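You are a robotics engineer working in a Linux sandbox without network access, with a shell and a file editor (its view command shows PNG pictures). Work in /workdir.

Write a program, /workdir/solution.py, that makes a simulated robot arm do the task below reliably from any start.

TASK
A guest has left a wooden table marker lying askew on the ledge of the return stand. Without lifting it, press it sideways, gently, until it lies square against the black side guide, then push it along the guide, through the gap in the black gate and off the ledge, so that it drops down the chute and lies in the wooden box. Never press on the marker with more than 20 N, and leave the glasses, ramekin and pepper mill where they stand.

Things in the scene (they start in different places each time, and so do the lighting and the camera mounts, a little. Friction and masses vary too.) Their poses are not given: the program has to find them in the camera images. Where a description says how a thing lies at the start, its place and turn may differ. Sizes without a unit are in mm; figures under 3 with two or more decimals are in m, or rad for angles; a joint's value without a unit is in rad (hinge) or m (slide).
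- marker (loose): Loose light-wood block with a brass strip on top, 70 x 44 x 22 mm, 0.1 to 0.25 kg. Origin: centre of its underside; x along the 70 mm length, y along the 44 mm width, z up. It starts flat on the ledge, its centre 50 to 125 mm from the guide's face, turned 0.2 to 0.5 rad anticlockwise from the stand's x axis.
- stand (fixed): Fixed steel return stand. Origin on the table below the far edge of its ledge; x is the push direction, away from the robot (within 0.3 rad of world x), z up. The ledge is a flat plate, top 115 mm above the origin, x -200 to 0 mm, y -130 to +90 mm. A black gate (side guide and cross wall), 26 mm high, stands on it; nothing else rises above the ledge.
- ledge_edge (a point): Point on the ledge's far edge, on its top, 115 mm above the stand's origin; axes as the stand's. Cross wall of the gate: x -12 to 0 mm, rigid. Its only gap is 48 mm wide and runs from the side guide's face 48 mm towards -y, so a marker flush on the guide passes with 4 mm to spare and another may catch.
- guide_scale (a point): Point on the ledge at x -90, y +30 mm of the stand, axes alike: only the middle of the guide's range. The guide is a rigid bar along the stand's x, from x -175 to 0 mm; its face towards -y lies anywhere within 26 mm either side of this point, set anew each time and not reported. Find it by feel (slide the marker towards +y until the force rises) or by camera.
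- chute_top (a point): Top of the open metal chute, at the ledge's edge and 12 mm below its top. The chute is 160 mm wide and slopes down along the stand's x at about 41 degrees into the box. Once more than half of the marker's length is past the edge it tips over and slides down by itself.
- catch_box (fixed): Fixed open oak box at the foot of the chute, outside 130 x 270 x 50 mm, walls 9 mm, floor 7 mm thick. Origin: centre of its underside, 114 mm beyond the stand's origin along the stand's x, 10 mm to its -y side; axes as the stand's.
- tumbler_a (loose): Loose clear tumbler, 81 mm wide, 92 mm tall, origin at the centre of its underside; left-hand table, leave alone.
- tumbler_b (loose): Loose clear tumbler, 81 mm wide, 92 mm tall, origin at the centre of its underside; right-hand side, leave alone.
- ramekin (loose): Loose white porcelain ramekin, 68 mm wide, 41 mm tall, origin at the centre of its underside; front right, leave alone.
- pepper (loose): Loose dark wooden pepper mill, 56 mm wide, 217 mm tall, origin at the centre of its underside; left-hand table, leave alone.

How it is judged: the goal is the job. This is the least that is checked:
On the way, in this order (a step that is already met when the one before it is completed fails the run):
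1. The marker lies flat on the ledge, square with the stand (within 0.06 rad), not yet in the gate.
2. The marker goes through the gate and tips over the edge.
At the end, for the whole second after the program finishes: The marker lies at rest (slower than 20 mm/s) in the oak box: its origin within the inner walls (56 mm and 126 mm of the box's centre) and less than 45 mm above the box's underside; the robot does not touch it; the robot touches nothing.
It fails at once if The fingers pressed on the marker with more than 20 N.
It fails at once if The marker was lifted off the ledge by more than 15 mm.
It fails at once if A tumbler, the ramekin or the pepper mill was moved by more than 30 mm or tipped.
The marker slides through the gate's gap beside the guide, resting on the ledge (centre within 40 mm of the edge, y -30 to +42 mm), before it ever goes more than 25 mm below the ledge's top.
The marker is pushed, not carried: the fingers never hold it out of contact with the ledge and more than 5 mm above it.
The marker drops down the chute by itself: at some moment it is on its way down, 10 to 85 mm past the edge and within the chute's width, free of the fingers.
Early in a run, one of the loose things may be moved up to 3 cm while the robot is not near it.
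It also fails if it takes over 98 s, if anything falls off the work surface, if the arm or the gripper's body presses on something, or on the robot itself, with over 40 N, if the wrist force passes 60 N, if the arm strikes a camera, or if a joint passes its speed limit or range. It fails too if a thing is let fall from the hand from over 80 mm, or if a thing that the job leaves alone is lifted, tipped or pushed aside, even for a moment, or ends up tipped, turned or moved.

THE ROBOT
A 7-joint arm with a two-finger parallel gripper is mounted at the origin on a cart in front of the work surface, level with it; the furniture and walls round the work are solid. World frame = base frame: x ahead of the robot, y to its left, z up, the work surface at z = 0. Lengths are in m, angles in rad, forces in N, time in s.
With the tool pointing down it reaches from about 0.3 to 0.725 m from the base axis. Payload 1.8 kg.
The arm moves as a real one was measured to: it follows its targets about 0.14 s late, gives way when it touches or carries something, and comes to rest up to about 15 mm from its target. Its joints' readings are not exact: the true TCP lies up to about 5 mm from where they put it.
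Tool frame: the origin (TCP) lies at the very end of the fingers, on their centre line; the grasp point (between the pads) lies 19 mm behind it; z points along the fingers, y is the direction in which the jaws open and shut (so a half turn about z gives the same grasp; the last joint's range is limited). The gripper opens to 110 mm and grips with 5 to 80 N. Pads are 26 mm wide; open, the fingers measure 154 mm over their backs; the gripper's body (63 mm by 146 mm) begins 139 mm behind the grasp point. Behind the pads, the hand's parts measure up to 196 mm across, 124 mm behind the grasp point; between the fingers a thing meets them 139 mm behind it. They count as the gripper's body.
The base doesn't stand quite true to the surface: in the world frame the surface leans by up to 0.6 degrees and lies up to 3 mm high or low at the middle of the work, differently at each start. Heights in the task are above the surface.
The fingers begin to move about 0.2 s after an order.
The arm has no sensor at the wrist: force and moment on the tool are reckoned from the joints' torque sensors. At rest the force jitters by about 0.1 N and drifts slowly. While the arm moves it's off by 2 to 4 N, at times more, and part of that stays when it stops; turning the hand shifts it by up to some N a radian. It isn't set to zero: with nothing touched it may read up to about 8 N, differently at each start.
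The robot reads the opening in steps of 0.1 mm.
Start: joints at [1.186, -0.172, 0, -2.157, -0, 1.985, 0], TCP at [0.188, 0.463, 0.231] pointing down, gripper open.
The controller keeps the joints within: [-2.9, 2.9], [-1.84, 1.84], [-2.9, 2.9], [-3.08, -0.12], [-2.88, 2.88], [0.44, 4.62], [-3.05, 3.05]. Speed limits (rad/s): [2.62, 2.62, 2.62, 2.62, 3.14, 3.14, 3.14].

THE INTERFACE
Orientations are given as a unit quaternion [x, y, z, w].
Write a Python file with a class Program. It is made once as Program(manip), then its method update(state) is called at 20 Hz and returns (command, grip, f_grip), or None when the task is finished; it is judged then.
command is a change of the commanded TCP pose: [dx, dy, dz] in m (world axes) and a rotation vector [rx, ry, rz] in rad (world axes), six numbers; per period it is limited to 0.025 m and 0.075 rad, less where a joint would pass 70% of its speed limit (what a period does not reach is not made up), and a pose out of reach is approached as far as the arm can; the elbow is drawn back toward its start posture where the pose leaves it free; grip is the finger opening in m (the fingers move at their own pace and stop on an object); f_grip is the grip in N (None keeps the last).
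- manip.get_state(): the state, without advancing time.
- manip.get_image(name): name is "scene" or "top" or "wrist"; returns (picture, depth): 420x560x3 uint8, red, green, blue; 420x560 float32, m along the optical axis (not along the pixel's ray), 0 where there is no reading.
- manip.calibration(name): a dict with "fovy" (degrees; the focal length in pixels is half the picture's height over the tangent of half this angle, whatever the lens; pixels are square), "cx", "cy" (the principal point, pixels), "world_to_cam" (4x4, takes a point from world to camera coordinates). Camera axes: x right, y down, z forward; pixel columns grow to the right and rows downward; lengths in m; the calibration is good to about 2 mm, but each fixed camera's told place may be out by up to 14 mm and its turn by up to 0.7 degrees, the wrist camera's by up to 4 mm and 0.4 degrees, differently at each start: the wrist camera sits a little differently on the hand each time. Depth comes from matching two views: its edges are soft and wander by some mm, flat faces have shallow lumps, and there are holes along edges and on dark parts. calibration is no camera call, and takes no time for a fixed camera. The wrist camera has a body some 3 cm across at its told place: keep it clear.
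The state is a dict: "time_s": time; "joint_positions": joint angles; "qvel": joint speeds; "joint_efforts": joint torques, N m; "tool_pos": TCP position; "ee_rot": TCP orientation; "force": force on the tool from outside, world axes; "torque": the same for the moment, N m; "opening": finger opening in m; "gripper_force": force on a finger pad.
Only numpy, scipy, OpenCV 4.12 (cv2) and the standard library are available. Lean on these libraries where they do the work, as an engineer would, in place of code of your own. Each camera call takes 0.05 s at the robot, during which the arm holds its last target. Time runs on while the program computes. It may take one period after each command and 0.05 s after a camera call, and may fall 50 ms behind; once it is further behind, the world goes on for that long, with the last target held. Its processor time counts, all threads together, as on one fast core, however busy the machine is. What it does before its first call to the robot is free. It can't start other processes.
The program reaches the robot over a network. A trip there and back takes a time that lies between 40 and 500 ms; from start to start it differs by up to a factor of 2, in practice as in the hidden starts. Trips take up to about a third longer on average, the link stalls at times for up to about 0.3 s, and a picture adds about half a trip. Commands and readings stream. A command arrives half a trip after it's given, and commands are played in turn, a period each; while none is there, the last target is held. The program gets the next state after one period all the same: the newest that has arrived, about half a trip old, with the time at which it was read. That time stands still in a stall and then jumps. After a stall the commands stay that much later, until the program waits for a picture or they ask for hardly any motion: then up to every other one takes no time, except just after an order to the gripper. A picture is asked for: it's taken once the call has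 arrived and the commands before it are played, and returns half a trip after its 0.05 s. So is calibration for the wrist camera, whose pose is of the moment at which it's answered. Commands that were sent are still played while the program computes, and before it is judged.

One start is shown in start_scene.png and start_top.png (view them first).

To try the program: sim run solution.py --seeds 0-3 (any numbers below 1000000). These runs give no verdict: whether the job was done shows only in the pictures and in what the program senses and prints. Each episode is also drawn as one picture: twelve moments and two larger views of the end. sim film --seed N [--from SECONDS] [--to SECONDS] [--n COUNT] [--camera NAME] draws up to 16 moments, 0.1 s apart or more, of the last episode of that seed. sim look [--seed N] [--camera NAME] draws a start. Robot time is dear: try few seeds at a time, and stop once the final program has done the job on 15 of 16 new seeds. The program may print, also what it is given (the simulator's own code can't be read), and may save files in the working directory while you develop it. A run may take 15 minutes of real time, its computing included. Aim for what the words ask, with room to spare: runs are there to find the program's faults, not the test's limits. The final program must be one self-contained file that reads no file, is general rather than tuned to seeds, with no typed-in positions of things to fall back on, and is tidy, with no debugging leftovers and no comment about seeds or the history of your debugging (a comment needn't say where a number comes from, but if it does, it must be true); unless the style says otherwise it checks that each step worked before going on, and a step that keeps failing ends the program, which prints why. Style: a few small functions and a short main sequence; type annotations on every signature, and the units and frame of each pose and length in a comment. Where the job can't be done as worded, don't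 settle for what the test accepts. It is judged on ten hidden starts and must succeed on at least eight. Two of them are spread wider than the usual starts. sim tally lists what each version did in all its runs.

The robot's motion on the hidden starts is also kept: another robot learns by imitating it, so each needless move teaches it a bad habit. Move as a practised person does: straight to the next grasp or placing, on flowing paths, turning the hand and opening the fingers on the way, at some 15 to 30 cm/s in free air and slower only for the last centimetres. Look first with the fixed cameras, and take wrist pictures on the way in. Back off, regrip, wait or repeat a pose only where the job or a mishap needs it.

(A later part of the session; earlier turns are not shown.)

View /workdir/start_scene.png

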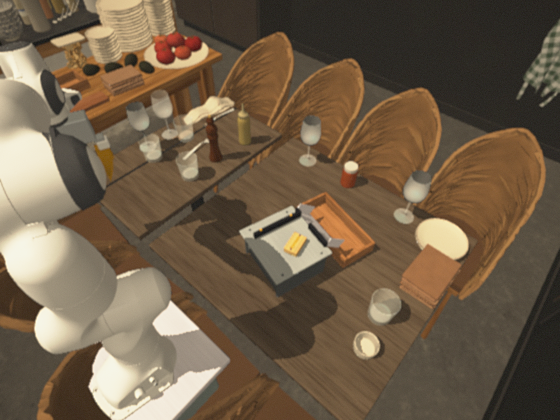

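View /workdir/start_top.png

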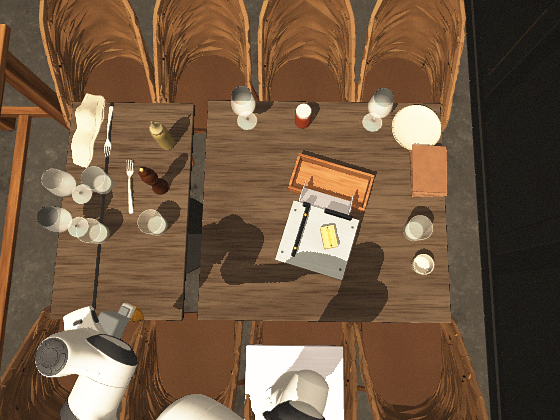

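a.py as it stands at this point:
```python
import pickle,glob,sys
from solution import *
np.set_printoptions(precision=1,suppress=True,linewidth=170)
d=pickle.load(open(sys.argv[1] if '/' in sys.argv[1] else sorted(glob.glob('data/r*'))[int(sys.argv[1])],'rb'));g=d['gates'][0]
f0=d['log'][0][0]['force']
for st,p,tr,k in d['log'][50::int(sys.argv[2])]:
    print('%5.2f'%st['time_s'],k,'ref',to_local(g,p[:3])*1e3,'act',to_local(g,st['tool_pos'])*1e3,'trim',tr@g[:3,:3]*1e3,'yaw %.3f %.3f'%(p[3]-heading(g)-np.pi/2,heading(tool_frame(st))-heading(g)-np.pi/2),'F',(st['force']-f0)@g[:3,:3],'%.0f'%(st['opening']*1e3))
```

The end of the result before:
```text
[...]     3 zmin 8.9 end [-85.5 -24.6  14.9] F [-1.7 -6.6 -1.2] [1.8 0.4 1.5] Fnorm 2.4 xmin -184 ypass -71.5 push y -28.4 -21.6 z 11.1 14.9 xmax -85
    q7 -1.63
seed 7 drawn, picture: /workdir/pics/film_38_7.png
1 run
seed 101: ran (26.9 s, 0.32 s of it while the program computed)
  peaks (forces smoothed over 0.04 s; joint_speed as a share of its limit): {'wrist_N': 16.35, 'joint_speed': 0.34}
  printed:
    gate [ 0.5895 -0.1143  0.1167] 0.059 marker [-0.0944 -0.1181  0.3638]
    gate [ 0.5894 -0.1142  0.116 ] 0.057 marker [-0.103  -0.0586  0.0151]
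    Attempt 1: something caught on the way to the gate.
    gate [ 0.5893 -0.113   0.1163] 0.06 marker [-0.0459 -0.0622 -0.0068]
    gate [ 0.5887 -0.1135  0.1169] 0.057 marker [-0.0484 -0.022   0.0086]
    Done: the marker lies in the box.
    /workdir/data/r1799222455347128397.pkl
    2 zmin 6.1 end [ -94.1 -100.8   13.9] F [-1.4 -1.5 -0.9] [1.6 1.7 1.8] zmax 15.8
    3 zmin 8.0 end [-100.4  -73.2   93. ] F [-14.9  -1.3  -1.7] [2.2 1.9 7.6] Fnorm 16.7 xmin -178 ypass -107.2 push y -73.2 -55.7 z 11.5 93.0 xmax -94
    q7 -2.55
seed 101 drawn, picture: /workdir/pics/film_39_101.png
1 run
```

```bash
cd /workdir; sim run solution.py --seeds 200-207 | grep -v -e drawn -e printed;  sim run solution.py --seeds 208-215 | grep -v -e drawn -e printed; python - <<'E'
import cv2,glob,numpy as np
ims=[]
for s in range(200,216):
    f=sorted(glob.glob(f'pics/film_*_{s}.png'))[-1];im=cv2.imread(f)[675:,:600]
    ims.append(cv2.resize(im,None,fx=.65,fy=.65,interpolation=cv2.INTER_AREA))
cv2.imwrite('o.png',np.vstack([np.hstack(ims[i:i+4]) for i in range(0,16,4)]))
E
sim tally | tail -1; sed -n '176,$p' solution.py
```

View /workdir/o.png

```text
seed 200: ran (15.71 s, 0.19 s of it while the program computed)
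  peaks (forces smoothed over 0.04 s; joint_speed as a share of its limit): {'wrist_N': 6.87, 'joint_speed': 0.27}
    Done: the marker lies in the box.
seed 201: ran (16.48 s, 0.12 s of it while the program computed)
  peaks (forces smoothed over 0.04 s; joint_speed as a share of its limit): {'wrist_N': 5.55, 'joint_speed': 0.3}
    Done: the marker lies in the box.
seed 202: ran (15.7 s, 0.17 s of it while the program computed)
  peaks (forces smoothed over 0.04 s; joint_speed as a share of its limit): {'wrist_N': 4.16, 'joint_speed': 0.3}
    Done: the marker lies in the box.
seed 203: ran (16.43 s, 0.13 s of it while the program computed)
  peaks (forces smoothed over 0.04 s; joint_speed as a share of its limit): {'wrist_N': 5.24, 'joint_speed': 0.28}
    Done: the marker lies in the box.
seed 204: ran (15.52 s, 0.12 s of it while the program computed)
  peaks (forces smoothed over 0.04 s; joint_speed as a share of its limit): {'wrist_N': 6.41, 'joint_speed': 0.27}
    Done: the marker lies in the box.
seed 205: ran (15.29 s, 0.18 s of it while the program computed)
  peaks (forces smoothed over 0.04 s; joint_speed as a share of its limit): {'wrist_N': 6.65, 'joint_speed': 0.27}
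    Done: the marker lies in the box.
seed 206: ran (15.1 s, 0.17 s of it while the program computed)
  peaks (forces smoothed over 0.04 s; joint_speed as a share of its limit): {'wrist_N': 6.16, 'joint_speed': 0.28}
    Done: the marker lies in the box.
seed 207: ran (15.27 s, 0.11 s of it while the program computed)
  peaks (forces smoothed over 0.04 s; joint_speed as a share of its limit): {'wrist_N': 5.0, 'joint_speed': 0.3}
    Done: the marker lies in the box.
8 run
seed 208: ran (16.3 s, 0.13 s of it while the program computed)
  peaks (forces smoothed over 0.04 s; joint_speed as a share of its limit): {'wrist_N': 5.23, 'joint_speed': 0.3}
    Done: the marker lies in the box.
seed 209: ran (16.14 s, 0.13 s of it while the program computed)
  peaks (forces smoothed over 0.04 s; joint_speed as a share of its limit): {'wrist_N': 5.46, 'joint_speed': 0.25}
    Done: the marker lies in the box.
seed 210: ran (15.53 s, 0.12 s of it while the program computed)
  peaks (forces smoothed over 0.04 s; joint_speed as a share of its limit): {'wrist_N': 4.89, 'joint_speed': 0.3}
    Done: the marker lies in the box.
seed 211: ran (16.77 s, 0.12 s of it while the program computed)
  peaks (forces smoothed over 0.04 s; joint_speed as a share of its limit): {'wrist_N': 5.14, 'joint_speed': 0.32}
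    Done: the marker lies in the box.
seed 212: ran (25.82 s, 0.22 s of it while the program computed)
  peaks (forces smoothed over 0.04 s; joint_speed as a share of its limit): {'wrist_N': 14.15, 'joint_speed': 0.37}
    Attempt 1: something caught on the way to the gate.
    Done: the marker lies in the box.
seed 213: ran (16.9 s, 0.1 s of it while the program computed)
  peaks (forces smoothed over 0.04 s; joint_speed as a share of its limit): {'wrist_N': 3.99, 'joint_speed': 0.28}
    Done: the marker lies in the box.
seed 214: ran (16.02 s, 0.12 s of it while the program computed)
  peaks (forces smoothed over 0.04 s; joint_speed as a share of its limit): {'wrist_N': 2.92, 'joint_speed': 0.32}
    Done: the marker lies in the box.
seed 215: ran (25.67 s, 0.3 s of it while the program computed)
  peaks (forces smoothed over 0.04 s; joint_speed as a share of its limit): {'wrist_N': 15.75, 'joint_speed': 0.37}
    Attempt 1: something caught on the way to the gate.
    Done: the marker lies in the box.
8 run
version 13, solution.py as it stands: 16 runs, on seeds 200-215; peak wrist force 16 N, highest fall 23 mm, largest shift of a thing to be left alone 0 mm


def align_with_fingers(cloud: Array) -> Array:
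    """A tool-frame cloud (m), shifted along x to put the fingers' flat side where it truly is."""
    fingers = cloud[within(cloud, (0.0, -0.12, -0.07), (0.03, 0.12, -0.025))]
    if len(fingers) < 100:
        raise Failure("the fingers are not in view")
    return cloud + (FINGER_FRONT - np.percentile(fingers[:, 0], 75), 0.0, 0.0)


def is_in_gate(marker: Array) -> bool:
    """Whether a marker pose (gate frame) has its nose in the gate's gap."""
    return marker[0] + MARKER_SIZE[0] / 2 > WALL_X + 0.005 and marker[1] > -0.032


def is_flush(marker: Array) -> bool:
    """Whether a marker pose (gate frame) is square and against the guide."""
    return abs(marker[2]) < 0.045 and marker[1] > -MARKER_SIZE[1] / 2 - 0.003


def is_in_box(cloud: Array, gate: Array) -> bool:
    """Whether the world cloud shows something of the marker's size on the floor of the box."""
    local = to_local(gate @ flat_frame(0.0, 0.0, -LEDGE_HEIGHT), cloud)
    inside = within(local, (0.075, -0.11, 0.02), (0.162, 0.05, 0.055))
    cells = np.unique(np.floor(local[inside, :2] / 0.002), axis=0)
    return len(cells) * 0.002 ** 2 > 0.25 * MARKER_SIZE[0] * MARKER_SIZE[1]


# ------------------------------------------------------------------ motion

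def blend(start: Array, legs: Sequence[Leg], ramp: float) -> Array:
    """World hand poses, one a period, along the legs; changes of speed are spread over `ramp` (s)."""
    poses = np.array([start] + [pose for pose, _ in legs])
    steps = np.diff(poses, axis=0)
    travel = np.linalg.norm(steps[:, :3], axis=1) / [speed for _, speed in legs]
    turning = np.abs(steps[:, 3]) / 0.8  # s, at 0.8 rad/s
    times = np.r_[0.0, np.cumsum(np.maximum(travel, turning) + 1e-6)]
    window = np.hanning(round(ramp / PERIOD) + 2)[1:-1]
    clock = np.arange(2 - len(window), np.ceil(times[-1] / PERIOD) + len(window)) * PERIOD
    return np.column_stack([np.convolve(np.interp(clock, times, axis), window / window.sum(), "valid")
                            for axis in poses.T])


class Arm:
    """Streams hand poses, and trims away the offset that joint friction leaves."""

    def __init__(self, state: dict) -> None:
        self.state = state
        self.opening = OPEN                                               # m
        self.pose = np.r_[state["tool_pos"], heading(tool_frame(state))]  # world hand pose asked for
        self.trim = np.zeros(3)                                           # m, world: added to it
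        self.trail = deque([self.pose[:3]] * 20, maxlen=20)               # m, world: last asked for
        self.free_force = state["force"]                                  # N, world: touching nothing

    def off_trail(self) -> Array:
        """Way (m, world) from the TCP to the path last asked for; lag along it does not count."""
        trail = np.array(self.trail) - self.state["tool_pos"]
        starts, steps = trail[:-1], np.diff(trail, axis=0)
        share = np.clip(-(starts * steps).sum(axis=1) / ((steps ** 2).sum(axis=1) + 1e-12), 0, 1)
        nearest = starts + share[:, None] * steps
        return nearest[np.linalg.norm(nearest, axis=1).argmin()]

    def step(self, pose: Array, trimmed: bool = False) -> Array:
        """Command that moves on to a world hand pose; quick moves are over too soon to be trimmed."""
        self.trail.append(pose[:3])
        change, trim = pose - self.pose, self.trim
        if trimmed and np.linalg.norm(change[:3]) < 1.1 * SLIDE * PERIOD:
            trim = np.clip(trim + TRIM_RATE * PERIOD * self.off_trail(), -0.010, 0.010)
        command = np.r_[change[:3] + trim - self.trim, 0.0, 0.0, change[3]]
        self.pose, self.trim = pose, trim
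        return command

    def begin(self) -> Array:
        """Drop the last move's trim and trail; returns the world hand pose now commanded."""
        self.pose, self.trim = self.pose + np.r_[self.trim, 0.0], np.zeros(3)
        self.trail.extend([self.state["tool_pos"]] * len(self.trail))
        return self.pose

    def fly(self, legs: Sequence[Leg]) -> Commands:
        """Follow the legs through free air."""
        for pose in blend(self.begin(), legs, 0.7):
            yield self.step(pose)

    def load(self) -> float:
        """Size (N) of the contact force on the tool."""
        return float(np.linalg.norm(self.state["force"] - self.free_force))

    def push(self, legs: Sequence[Leg]) -> Generator[Array, None, bool]:
        """Follow the legs closely; stop and return False if the load rises too high."""
        limit = max(FORCE_LIMIT, self.load() + 1.5)  # N: a move may start from a press
        loads = deque([0.0, 0.0], maxlen=2)          # N
        for pose in blend(self.begin(), legs, 0.4):
            loads.append(self.load())
            if min(loads) > limit:
                return False
            yield self.step(pose, trimmed=True)
        return True

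    def settle(self, seconds: float) -> Commands:
        """Keep the target while the arm catches up with it."""
        for _ in range(round(seconds / PERIOD)):
            yield self.step(self.pose)

    def withdraw(self) -> Commands:
        """Take the load off the fingers, then raise them clear of the gate."""
        here = np.r_[self.state["tool_pos"], self.pose[3]]
        yield from self.fly([(here, NEAR), (here + (0.0, 0.0, 0.05, 0.0), NEAR)])


# ----------------------------------------------------------------- the job

def squaring_legs(gate: Array, marker: Array) -> list[Leg]:
    """Down beside the marker (pose in the gate frame), then slide it to the guide, turning it square."""
    x, y, yaw = marker[0], marker[1], np.clip(marker[2], -0.5, 0.5)
    flush_y = -MARKER_SIZE[1] / 2                                   # m, gate y of its centre
    square_y = max(y, min(y + 0.045, flush_y - 0.006))              # m, gate y where the turn is done
    reach = x + SPREAD / 2 + FINGER_BACK + 0.06 * abs(yaw)          # m, gate x of the far finger's back
    shift = np.clip(WALL_X - 0.008 - reach, -0.014, 0.0)            # m, marker x: clears the cross wall

    def beside(at_y: float, at_yaw: float, gap: float, z: float = PUSH_HEIGHT) -> Array:
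        """World hand pose `gap` (m) off the side of the marker at gate y (m) and yaw, z (m) up."""
        return hand_pose(gate @ flat_frame(x, at_y, yaw=at_yaw), shift, flush_y - FINGER_FRONT - gap, z)

    return [(beside(y, yaw, 0.018, 0.045), NEAR), (beside(y, yaw, 0.014), 0.08),
            (beside(y, yaw, 0.0), SLIDE), (beside(square_y, 0.0, 0.0), SLIDE),
            (beside(flush_y, 0.0, 0.003), SLIDE), (beside(flush_y, 0.0, -PRESS_DEPTH), CREEP)]


def ejecting_legs(gate: Array, marker: Array, from_above: bool) -> list[Leg]:
    """Get behind the flush marker (pose in the gate frame), push it off with the leading finger, rise.

    The hand starts above the marker, or else at its side, and then goes round its rear corner.
    """
    lead = SPREAD / 2 + FINGER_BACK                     # m, gate x: TCP to the leading finger's back
    touch = marker[0] - MARKER_SIZE[0] / 2 - lead       # m, gate x of the TCP on meeting the marker
    behind = touch - 0.020                              # m, gate x
    clear = -MARKER_SIZE[1] - FINGER_FRONT - 0.016      # m, gate y of the TCP when passing the marker
    lane = -MARKER_SIZE[1] / 2 - 0.006                  # m, gate y: off centre, to keep its nose in
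    turn = 0.03                                         # rad, likewise towards the guide
    if from_above:
        legs = [(hand_pose(gate, behind, lane, 0.05, turn), NEAR)]
    else:
        legs = [(hand_pose(gate, marker[0] - 0.004, clear, PUSH_HEIGHT + 0.005), 0.10),
                (hand_pose(gate, behind, clear, PUSH_HEIGHT + 0.005), NEAR)]
    return legs + [(hand_pose(gate, behind, lane, PUSH_HEIGHT, turn), 0.08),
                   (hand_pose(gate, touch, lane, PUSH_HEIGHT, turn), SLIDE),
                   (hand_pose(gate, -0.012 - lead, lane + 0.002, PUSH_HEIGHT, turn), 0.04),
                   (hand_pose(gate, -0.020 - lead, lane, 0.06, turn), NEAR)]


class Program:
    def __init__(self, manip: Any) -> None:
        self.manip = manip
        state = manip.get_state()
        self.arm = Arm(state)
        self.lens = manip.calibration("wrist")
        self.mount = np.linalg.inv(self.lens["world_to_cam"] @ tool_frame(state))  # camera in tool frame
        self.stand = np.eye(4)          # stand frame, once the top camera has found it
        self.last_seen = np.zeros(3)    # m, stand frame: the marker, once a camera has found it
        self.commands = self.run()

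    def update(self, state: dict) -> Optional[tuple[Array, float, float]]:
        self.arm.state = state
        try:
            return next(self.commands), self.arm.opening, GRIP_FORCE
        except StopIteration:
            print("Done: the marker lies in the box.")
        except Failure as failure:
            print(f"Stopped: {failure}.")
        return None

    def survey(self) -> None:
        """Find the stand and the marker roughly, with the top camera."""
        image, depth = self.manip.get_image("top")
        lens = self.manip.calibration("top")
        cloud = point_cloud(depth, lens, np.linalg.inv(lens["world_to_cam"]))
        self.stand = find_stand(cloud)
        self.last_seen = marker_points(image, cloud, self.stand).mean(axis=0)

    def wrist_view(self) -> tuple[Array, Array]:
        """The wrist camera's picture and its world cloud (m); the arm should be at rest."""
        image, depth = self.manip.get_image("wrist")
        tool = tool_frame(self.manip.get_state())
        cloud = align_with_fingers(point_cloud(depth, self.lens, self.mount))
        return image, cloud @ tool[:3, :3].T + tool[:3, 3]

    def measure(self) -> tuple[Array, Array]:
        """The gate frame and the marker's pose in it, from the wrist camera."""
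        image, cloud = self.wrist_view()
        self.last_seen = marker_points(image, cloud, level_with_ledge(cloud, self.stand)).mean(axis=0)
        gate = find_gate(image, cloud, self.stand)
        top = marker_points(image, cloud, gate)[::3]
        return gate, fit_rectangle(top, MARKER_SIZE, 0.25, 0.008, "marker")

    def confirm_in_box(self, gate: Array) -> Commands:
        """Look into the box, and once more a little later if the marker has not arrived."""
        for wait in (0.2, 0.8):  # s
            yield from self.arm.settle(wait)
            if is_in_box(self.wrist_view()[1], gate):
                return
        raise Failure("the marker is not seen in the box")

    def return_marker(self, look_height: float) -> Commands:
        """One go at the job, starting with a look from `look_height` (m) above the ledge."""
        arm = self.arm
        x, y = self.last_seen[0], max(self.last_seen[1] - 0.02, -0.055)  # m, stand: guide in view too
        arm.opening = OPEN
        yield from arm.fly([(hand_pose(self.stand, x, y, look_height, 0.25), FAST)])
        yield from arm.settle(0.2)
        gate, marker = self.measure()
        arm.free_force = self.manip.get_state()["force"]

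        arm.opening = SPREAD
        in_gate = is_in_gate(marker)
        if not in_gate:
            yield from arm.push(squaring_legs(gate, marker))
            gate, marker = self.measure()
            if not is_flush(marker):
                raise Failure("the marker does not lie square against the guide")

        if not (yield from arm.push(ejecting_legs(gate, marker, from_above=in_gate))):
            raise Failure("something caught on the way to the gate")
        yield from self.confirm_in_box(gate)

    def run(self) -> Commands:
        """Survey, then do the job; after a mishap, withdraw and start again from a wider view."""
        self.survey()
        for attempt in range(ATTEMPTS):
            try:
                yield from self.return_marker(LOOK_HEIGHT + 0.03 * attempt)
                return
            except Failure as failure:
                print(f"Attempt {attempt + 1}: {failure}.")
                yield from self.arm.withdraw()
        raise Failure(f"{ATTEMPTS} attempts failed")
```

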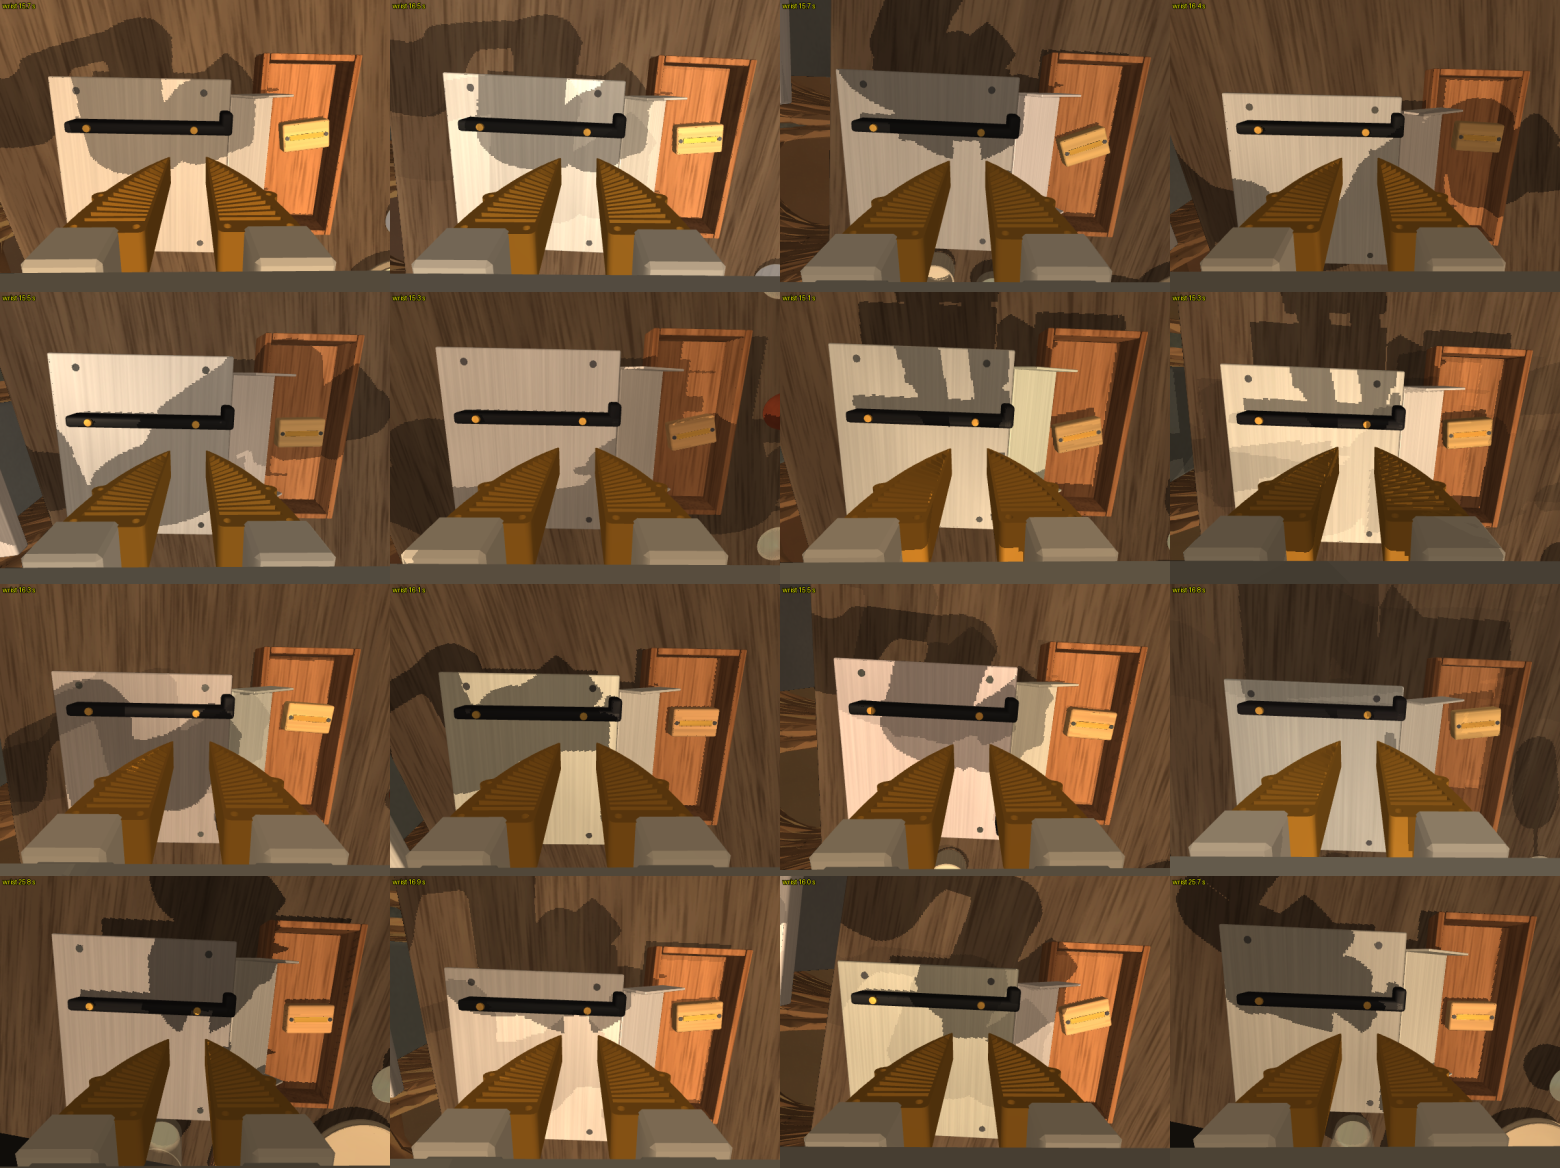

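```bash
cd /workdir; sim film --seed 212 --from 8.5 --to 14 --n 16 --camera wrist; cp $(ls -t pics/part* | head -1) f.png; sim film --seed 215 --from 8.5 --to 14 --n 16 --camera wrist; cp $(ls -t pics/part* | head -1) f2.png; sim run dev.py --seeds 215; python a.py -1 2 | sed -n '30,115p'
```

View /workdir/f.png

View /workdir/f2.png

```text
picture: /workdir/pics/part_3_212.png
picture: /workdir/pics/part_4_215.png
seed 215: ran (25.72 s, 0.3 s of it while the program computed)
  peaks (forces smoothed over 0.04 s; joint_speed as a share of its limit): {'wrist_N': 15.86, 'joint_speed': 0.37}
  printed:
    gate [ 0.5834 -0.1956  0.1157] 0.213 marker [-0.1009 -0.0625  0.4389]
    gate [ 0.5832 -0.1949  0.1151] 0.214 marker [-0.1062 -0.0221 -0.0075]
    Attempt 1: something caught on the way to the gate.
    gate [ 0.5838 -0.194   0.1155] 0.217 marker [-0.0446 -0.0245 -0.1008]
    gate [ 0.5837 -0.1941  0.115 ] 0.214 marker [-0.0432 -0.022   0.0023]
    Done: the marker lies in the box.
    /workdir/data/r1799222746576813958.pkl
    2 zmin 5.6 end [-97.6 -57.   13.5] F [-2.4 -1.3 -0.5] [0.1 2.  1.8] zmax 15.1
    3 zmin 7.2 end [-101.1  -36.5   91.8] F [-15.3  -0.8  -1.6] [1.2 3.8 7.8] Fnorm 17.1 xmin -181 ypass -78.4 push y -36.5 -20.9 z 11.3 91.8 xmax -98
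    q7 -2.84
seed 215 drawn, picture: /workdir/pics/film_56_215.png
1 run
 6.50 2 ref [-93.2 -79.2  12. ] act [ -80.6 -101.8   11.4] trim [ 3.3 -2.3  1.3] yaw 0.228 0.436 F [-3.1 -1.9 -0.1] 34
 6.61 2 ref [-95.3 -74.7  12. ] act [-79.8 -99.6   8.8] trim [ 2.9 -2.4  1.7] yaw 0.164 0.430 F [-2.6 -2.1  0.2] 34
 6.71 2 ref [-97.5 -70.2  12. ] act [-79.4 -96.6   6.8] trim [ 2.3 -2.7  2.4] yaw 0.101 0.397 F [-1.7 -1.7  0.4] 34
 6.81 2 ref [-99.4 -65.7  12. ] act [-79.9 -93.    5.7] trim [ 1.5 -3.1  3.3] yaw 0.045 0.347 F [-1.3 -2.   0.8] 34
 6.91 2 ref [-100.5  -61.6   12. ] act [-81.3 -89.3   5.7] trim [ 0.7 -3.5  4.3] yaw 0.011 0.289 F [-1.3 -1.7  0.4] 34
 7.00 2 ref [-100.9  -58.6   12. ] act [-83.2 -85.2   6.1] trim [-0.2 -3.9  5.2] yaw 0.001 0.233 F [-1.2 -1.6 -0.3] 34
 7.11 2 ref [-100.9  -56.4   12. ] act [-85.9 -80.2   7. ] trim [-1.1 -4.3  6. ] yaw 0.000 0.165 F [-1.3 -0.7  0.9] 34
 7.21 2 ref [-100.9  -54.4   12. ] act [-88.7 -75.6   8. ] trim [-1.8 -4.7  6.6] yaw 0.000 0.106 F [-1.  -0.1 -0.1] 34
 7.30 2 ref [-100.9  -52.4   12. ] act [-91.1 -71.6   9.1] trim [-2.5 -5.   7.1] yaw 0.000 0.062 F [-1.2 -0.6  0. ] 34
 7.40 2 ref [-100.9  -50.4   12. ] act [-93.1 -67.6  10.3] trim [-3.2 -5.3  7.4] yaw 0.000 0.033 F [-1.6 -0.4 -0.2] 34
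 7.51 2 ref [-100.9  -48.4   12. ] act [-94.6 -64.1  11.5] trim [-3.9 -5.6  7.5] yaw 0.000 0.020 F [-1.6  0.  -0.2] 34
 7.60 2 ref [-100.9  -46.4   12. ] act [-95.5 -62.1  12.4] trim [-4.6 -5.8  7.5] yaw 0.000 0.016 F [-1.5 -0.4 -0.8] 34
 7.71 2 ref [-100.9  -44.9   12. ] act [-96.4 -60.2  13.1] trim [-5.3 -5.9  7.3] yaw 0.000 0.014 F [-0.9 -0.5 -0.6] 34
 7.78 2 ref [-100.9  -44.1   12. ] act [-96.9 -59.2  13.3] trim [-5.9 -6.   7.1] yaw 0.000 0.013 F [-1.1 -0.6 -0.8] 34
 7.91 2 ref [-100.9  -44.    12. ] act [-97.6 -57.   13.5] trim [-6.4 -6.   6.9] yaw 0.000 0.013 F [-1.5 -0.4 -0.7] 34
 8.57 3 ref [-107.4  -50.7   18.8] act [-98.9 -56.4  13.6] trim [0. 0. 0.] yaw 0.000 0.010 F [-0.4 -1.7 -1.5] 34
 8.65 3 ref [-107.9  -54.6   18.4] act [-98.9 -56.4  13.6] trim [0.1 0.1 0.1] yaw 0.000 0.010 F [-0.4 -1.7 -1.4] 34
 8.77 3 ref [-109.4  -62.    17.5] act [-98.9 -56.4  13.6] trim [0.1 0.1 0.1] yaw 0.001 0.010 F [-0.4 -1.7 -1.3] 34
 8.88 3 ref [-114.7  -68.9   16.8] act [-98.9 -56.4  13.6] trim [0.1 0.1 0.1] yaw 0.001 0.010 F [-0.5 -1.6 -1.2] 34
 8.97 3 ref [-125.5  -72.    16.4] act [-98.9 -56.5  13.5] trim [0.1 0.1 0.1] yaw 0.002 0.010 F [-0.2 -1.2 -1. ] 34
 9.07 3 ref [-139.8  -72.4   16.4] act [-99.3 -56.9  13.4] trim [0.1 0.1 0.1] yaw 0.002 0.009 F [-0.8  0.7 -0.4] 34
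 9.15 3 ref [-154.8  -72.5   16.4] act [-100.2  -57.7   13.2] trim [0.1 0.1 0.1] yaw 0.002 0.007 F [ 0.2  1.1 -0.2] 34
 9.28 3 ref [-169.4  -72.2   16.4] act [-104.   -62.    13.1] trim [0.1 0.1 0.1] yaw 0.002 -0.003 F [ 0.2  1.6 -0.4] 34
 9.35 3 ref [-180.4  -70.2   16.1] act [-108.2  -66.4   12.8] trim [0.1 0.1 0.1] yaw 0.003 -0.008 F [-0.1  1.   0.2] 34
 9.47 3 ref [-185.4  -64.8   15.5] act [-120.7  -73.5   10.8] trim [0.1 0.1 0.1] yaw 0.007 -0.012 F [-0.2 -0.8  0. ] 34
 9.57 3 ref [-186.2  -57.3   14.7] act [-134.7  -76.6    9.1] trim [0.1 0.1 0.1] yaw 0.012 -0.013 F [-0.7 -0.2 -0.9] 34
 9.68 3 ref [-186.2  -49.4   13.8] act [-149.7  -77.9    8.5] trim [0.1 0.1 0.1] yaw 0.017 -0.014 F [-0.8 -0.4 -1.2] 34
 9.78 3 ref [-186.2  -41.4   12.9] act [-164.   -77.2    9. ] trim [0.1 0.1 0.1] yaw 0.022 -0.015 F [-1.5 -0.6 -0.5] 34
 9.87 3 ref [-185.9  -34.    12.1] act [-174.2  -74.4    9.8] trim [0.1 0.1 0.1] yaw 0.027 -0.014 F [-1.7 -0.8 -0.9] 34
 9.95 3 ref [-183.9  -29.2   11.6] act [-179.4  -69.4   10.3] trim [ 0.  -0.   0.5] yaw 0.030 -0.011 F [-2.2 -1.8 -0.7] 34
10.07 3 ref [-179.9  -27.6   11.4] act [-180.7  -59.    10.2] trim [-0.7 -0.1  1.3] yaw 0.031 0.001 F [-1.6 -1.  -0.4] 34
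10.15 3 ref [-175.   -27.5   11.4] act [-179.6  -50.7    9.4] trim [-1.6 -0.1  1.9] yaw 0.032 0.013 F [-1.3 -0.6 -0.8] 34
10.28 3 ref [-170.1  -27.5   11.4] act [-177.9  -39.2    7.8] trim [-2.8  0.   2.7] yaw 0.032 0.030 F [-0.8 -0.3 -0.2] 34
10.37 3 ref [-165.5  -27.4   11.4] act [-177.1  -32.2    6.8] trim [-2.9  1.   3.3] yaw 0.032 0.038 F [-1.9 -0.  -0.4] 34
10.46 3 ref [-161.3  -27.4   11.4] act [-175.8  -27.4    6.7] trim [-2.9  1.1  4. ] yaw 0.032 0.043 F [-2.3  0.4 -0.6] 34
10.57 3 ref [-157.3  -27.3   11.4] act [-173.2  -24.7    7.5] trim [-2.9  0.8  4.6] yaw 0.032 0.045 F [-1.9  0.2 -0.2] 34
10.67 3 ref [-153.3  -27.3   11.4] act [-171.2  -23.6    7.7] trim [-2.9  0.2  5.2] yaw 0.032 0.046 F [-2.8  0.1  0. ] 34
10.78 3 ref [-149.3  -27.2   11.4] act [-169.   -22.     7.9] trim [-2.8 -0.6  5.7] yaw 0.032 0.047 F [-2.7  0.  -0.2] 34
10.86 3 ref [-145.3  -27.1   11.4] act [-167.   -20.8    8.4] trim [-2.8 -1.5  6.2] yaw 0.032 0.047 F [-2.9 -0.7 -0.2] 34
10.97 3 ref [-141.3  -27.1   11.4] act [-163.5  -19.9   10.1] trim [-2.8 -2.6  6.5] yaw 0.032 0.047 F [-2.9 -0.5  0.3] 34
11.06 3 ref [-137.3  -27.    11.4] act [-160.7  -19.8   11.8] trim [-2.8 -3.8  6.5] yaw 0.032 0.047 F [-3.4 -0.4  0.2] 34
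11.18 3 ref [-133.3  -26.9   11.4] act [-156.5  -20.1   14.5] trim [-2.8 -4.9  6.1] yaw 0.032 0.048 F [-3.1 -0.7  0.4] 34
11.26 3 ref [-129.3  -26.8   11.4] act [-153.5  -20.7   16.2] trim [-2.8 -5.9  5.4] yaw 0.032 0.048 F [-2.9 -0.4  0.3] 34
11.35 3 ref [-125.3  -26.8   11.4] act [-150.   -21.7   17.3] trim [-2.8 -6.7  4.6] yaw 0.032 0.049 F [-2.9 -0.5  0.3] 34
11.47 3 ref [-121.3  -26.7   11.4] act [-145.4  -23.3   17.6] trim [-2.8 -7.3  3.6] yaw 0.032 0.049 F [-2.9 -0.7  0.4] 34
11.57 3 ref [-117.3  -26.6   11.4] act [-142.   -24.5   17.4] trim [-2.7 -7.8  2.7] yaw 0.032 0.049 F [-2.8  0.2  0.6] 34
11.66 3 ref [-113.3  -26.6   11.4] act [-138.4  -25.8   17.2] trim [-2.7 -8.   1.8] yaw 0.032 0.050 F [-2.9 -0.   1.1] 34
11.78 3 ref [-109.3  -26.5   11.4] act [-133.8  -27.2   16.6] trim [-2.7 -8.1  1. ] yaw 0.032 0.050 F [-2.9 -0.   0.7] 34
11.86 3 ref [-105.3  -26.4   11.4] act [-130.5  -28.1   15.9] trim [-2.7 -7.9  0.3] yaw 0.032 0.050 F [-2.1 -0.3  0.4] 34
11.96 3 ref [-101.3  -26.4   11.4] act [-126.7  -28.9   15. ] trim [-2.7 -7.6 -0.3] yaw 0.032 0.050 F [-2.8 -0.3  0.8] 34
11.96 3 ref [-97.3 -26.3  11.4] act [-126.7  -28.9   15. ] trim [-2.8 -7.3 -0.8] yaw 0.032 0.050 F [-2.8 -0.3  0.8] 34
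11.96 3 ref [-93.3 -26.2  11.4] act [-126.7  -28.9   15. ] trim [-2.8 -7.  -1.4] yaw 0.032 0.050 F [-2.8 -0.3  0.8] 34
12.28 3 ref [-89.3 -26.2  11.4] act [-114.7  -30.2   12.1] trim [-2.8 -6.5 -1.5] yaw 0.032 0.050 F [-2.1  0.8  0.9] 34
12.38 3 ref [-85.3 -26.1  11.4] act [-112.7  -30.4   11.3] trim [-2.8 -5.9 -1.5] yaw 0.032 0.051 F [-2.8  0.6  1. ] 34
12.45 3 ref [-81.3 -26.   11.4] act [-111.6  -30.5   11. ] trim [-2.8 -5.3 -1.5] yaw 0.032 0.050 F [-3.3  0.8  1.4] 34
12.57 3 ref [-77.3 -26.   11.4] act [-109.   -30.5   11. ] trim [-2.8 -4.7 -1.4] yaw 0.032 0.050 F [-3.1  0.9  1.6] 34
12.67 3 ref [-73.3 -25.9  11.4] act [-105.6  -30.2   10.9] trim [-2.8 -4.1 -1.3] yaw 0.032 0.050 F [-2.9  0.6  1.4] 34
12.78 3 ref [-69.3 -25.8  11.4] act [-104.1  -28.8   10.9] trim [-2.8 -3.7 -1.3] yaw 0.032 0.049 F [-6.   1.2  2.9] 34
12.85 3 ref [-65.3 -25.8  11.4] act [-103.8  -28.    11. ] trim [-2.8 -3.4 -1.2] yaw 0.032 0.048 F [-6.7  1.   3.4] 34
12.95 3 ref [-61.3 -25.7  11.4] act [-103.4  -27.    11.1] trim [-2.3 -3.3 -1.2] yaw 0.032 0.046 F [-8.3  0.8  3.6] 34
13.06 3 ref [-57.3 -25.6  11.4] act [-102.9  -25.5   11.2] trim [-1.3 -3.4 -1.1] yaw 0.032 0.045 F [-9.3  0.6  4.6] 34
13.18 3 ref [-58.8 -29.   10.3] act [-102.2  -23.6   11.3] trim [0. 0. 0.] yaw 0.032 0.043 F [-10.2   1.    4.7] 34
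13.26 3 ref [-60.4 -28.8  10.3] act [-101.7  -22.1   11.5] trim [0. 0. 0.] yaw 0.032 0.042 F [-11.3   1.3   4.6] 34
13.38 3 ref [-65.  -28.3  10.4] act [-101.2  -20.8   11.6] trim [0. 0. 0.] yaw 0.032 0.041 F [-12.8   1.1   4.8] 34
13.46 3 ref [-73.2 -27.5  10.9] act [-101.1  -20.8   11.7] trim [0. 0. 0.] yaw 0.032 0.040 F [-13.8   1.2   5.5] 34
13.54 3 ref [-83.4 -26.4  12.9] act [-101.   -20.7   11.9] trim [0. 0. 0.] yaw 0.032 0.039 F [-15.2   1.2   5.6] 34
13.54 3 ref [-92.8 -25.5  18. ] act [-101.   -20.7   11.9] trim [0. 0. 0.] yaw 0.032 0.039 F [-15.2   1.2   5.6] 34
13.73 3 ref [-99.1 -24.9  26.6] act [-100.9  -20.7   12.1] trim [0. 0. 0.] yaw 0.032 0.038 F [-16.3   1.6   6.8] 34
13.87 3 ref [-102.   -24.7   37.7] act [-101.   -20.7   12.1] trim [0. 0. 0.] yaw 0.032 0.038 F [-15.9   1.6   6.9] 34
13.97 3 ref [-102.8  -24.7   48.3] act [-101.   -20.6   12.1] trim [0. 0. 0.] yaw 0.032 0.038 F [-15.8   1.5   6.8] 34
14.06 3 ref [-102.8  -24.8   55.9] act [-101.2  -20.8   12.1] trim [0. 0. 0.] yaw 0.032 0.038 F [-14.1   2.7   7. ] 34
14.17 3 ref [-102.9  -24.8   59.8] act [-101.8  -20.8   12.1] trim [0. 0. 0.] yaw 0.032 0.037 F [-9.8  2.3  5.1] 34
14.25 3 ref [-102.9  -24.8   61.1] act [-102.2  -21.    12.3] trim [0. 0. 0.] yaw 0.032 0.036 F [-6.6  1.9  1.9] 34
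14.38 3 ref [-102.9  -24.8   61.3] act [-101.8  -22.5   14.6] trim [0. 0. 0.] yaw 0.032 0.035 F [-3.   1.  -0.9] 34
14.45 3 ref [-102.9  -24.9   61.7] act [-100.2  -24.3   19.5] trim [0. 0. 0.] yaw 0.033 0.034 F [-2.4  0.4 -1.3] 34
14.57 3 ref [-102.9  -25.7   64.2] act [-97.9 -26.6  31.7] trim [0. 0. 0.] yaw 0.042 0.034 F [-2.1 -0.2 -0.8] 34
14.68 3 ref [-103.   -27.8   71.1] act [-98.5 -26.3  41.9] trim [0. 0. 0.] yaw 0.066 0.033 F [-1.9 -0.8 -0.3] 34
14.78 3 ref [-103.2  -31.4   83. ] act [-99.5 -25.6  50.1] trim [0. 0. 0.] yaw 0.108 0.033 F [-1.7 -0.8  0.1] 34
14.88 3 ref [-103.3  -35.7   97.1] act [-100.   -25.2   54.7] trim [0. 0. 0.] yaw 0.157 0.033 F [-1.4 -0.6  0.3] 34
14.97 3 ref [-103.5  -39.5  109.3] act [-100.2  -25.1   55.8] trim [0. 0. 0.] yaw 0.200 0.033 F [-1.5 -0.5 -0.2] 34
15.05 3 ref [-103.6  -41.7  116.7] act [-100.4  -25.    55.7] trim [0. 0. 0.] yaw 0.226 0.033 F [-1.5 -0.6 -0.5] 34
15.15 3 ref [-103.6  -42.6  119.5] act [-100.8  -24.9   56.2] trim [0. 0. 0.] yaw 0.236 0.037 F [-1.7 -0.4 -1.4] 60
15.28 3 ref [-103.6  -42.7  120. ] act [-101.3  -26.2   61. ] trim [0. 0. 0.] yaw 0.238 0.063 F [-1.1  0.2 -2. ] 103
15.36 3 ref [-103.6  -42.7  120.1] act [-101.3  -28.6   68.5] trim [0. 0. 0.] yaw 0.238 0.093 F [-1.5 -0.3 -1.3] 109
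15.47 3 ref [-103.6  -42.7  120.1] act [-101.2  -33.6   83.9] trim [0. 0. 0.] yaw 0.238 0.143 F [-1.3 -0.3 -0.1] 110
15.56 4 ref [-103.5  -42.8  119.9] act [-101.1  -37.4   95.9] trim [0. 0. 0.] yaw 0.237 0.176 F [-1.5  0.4 -0.5] 110
```

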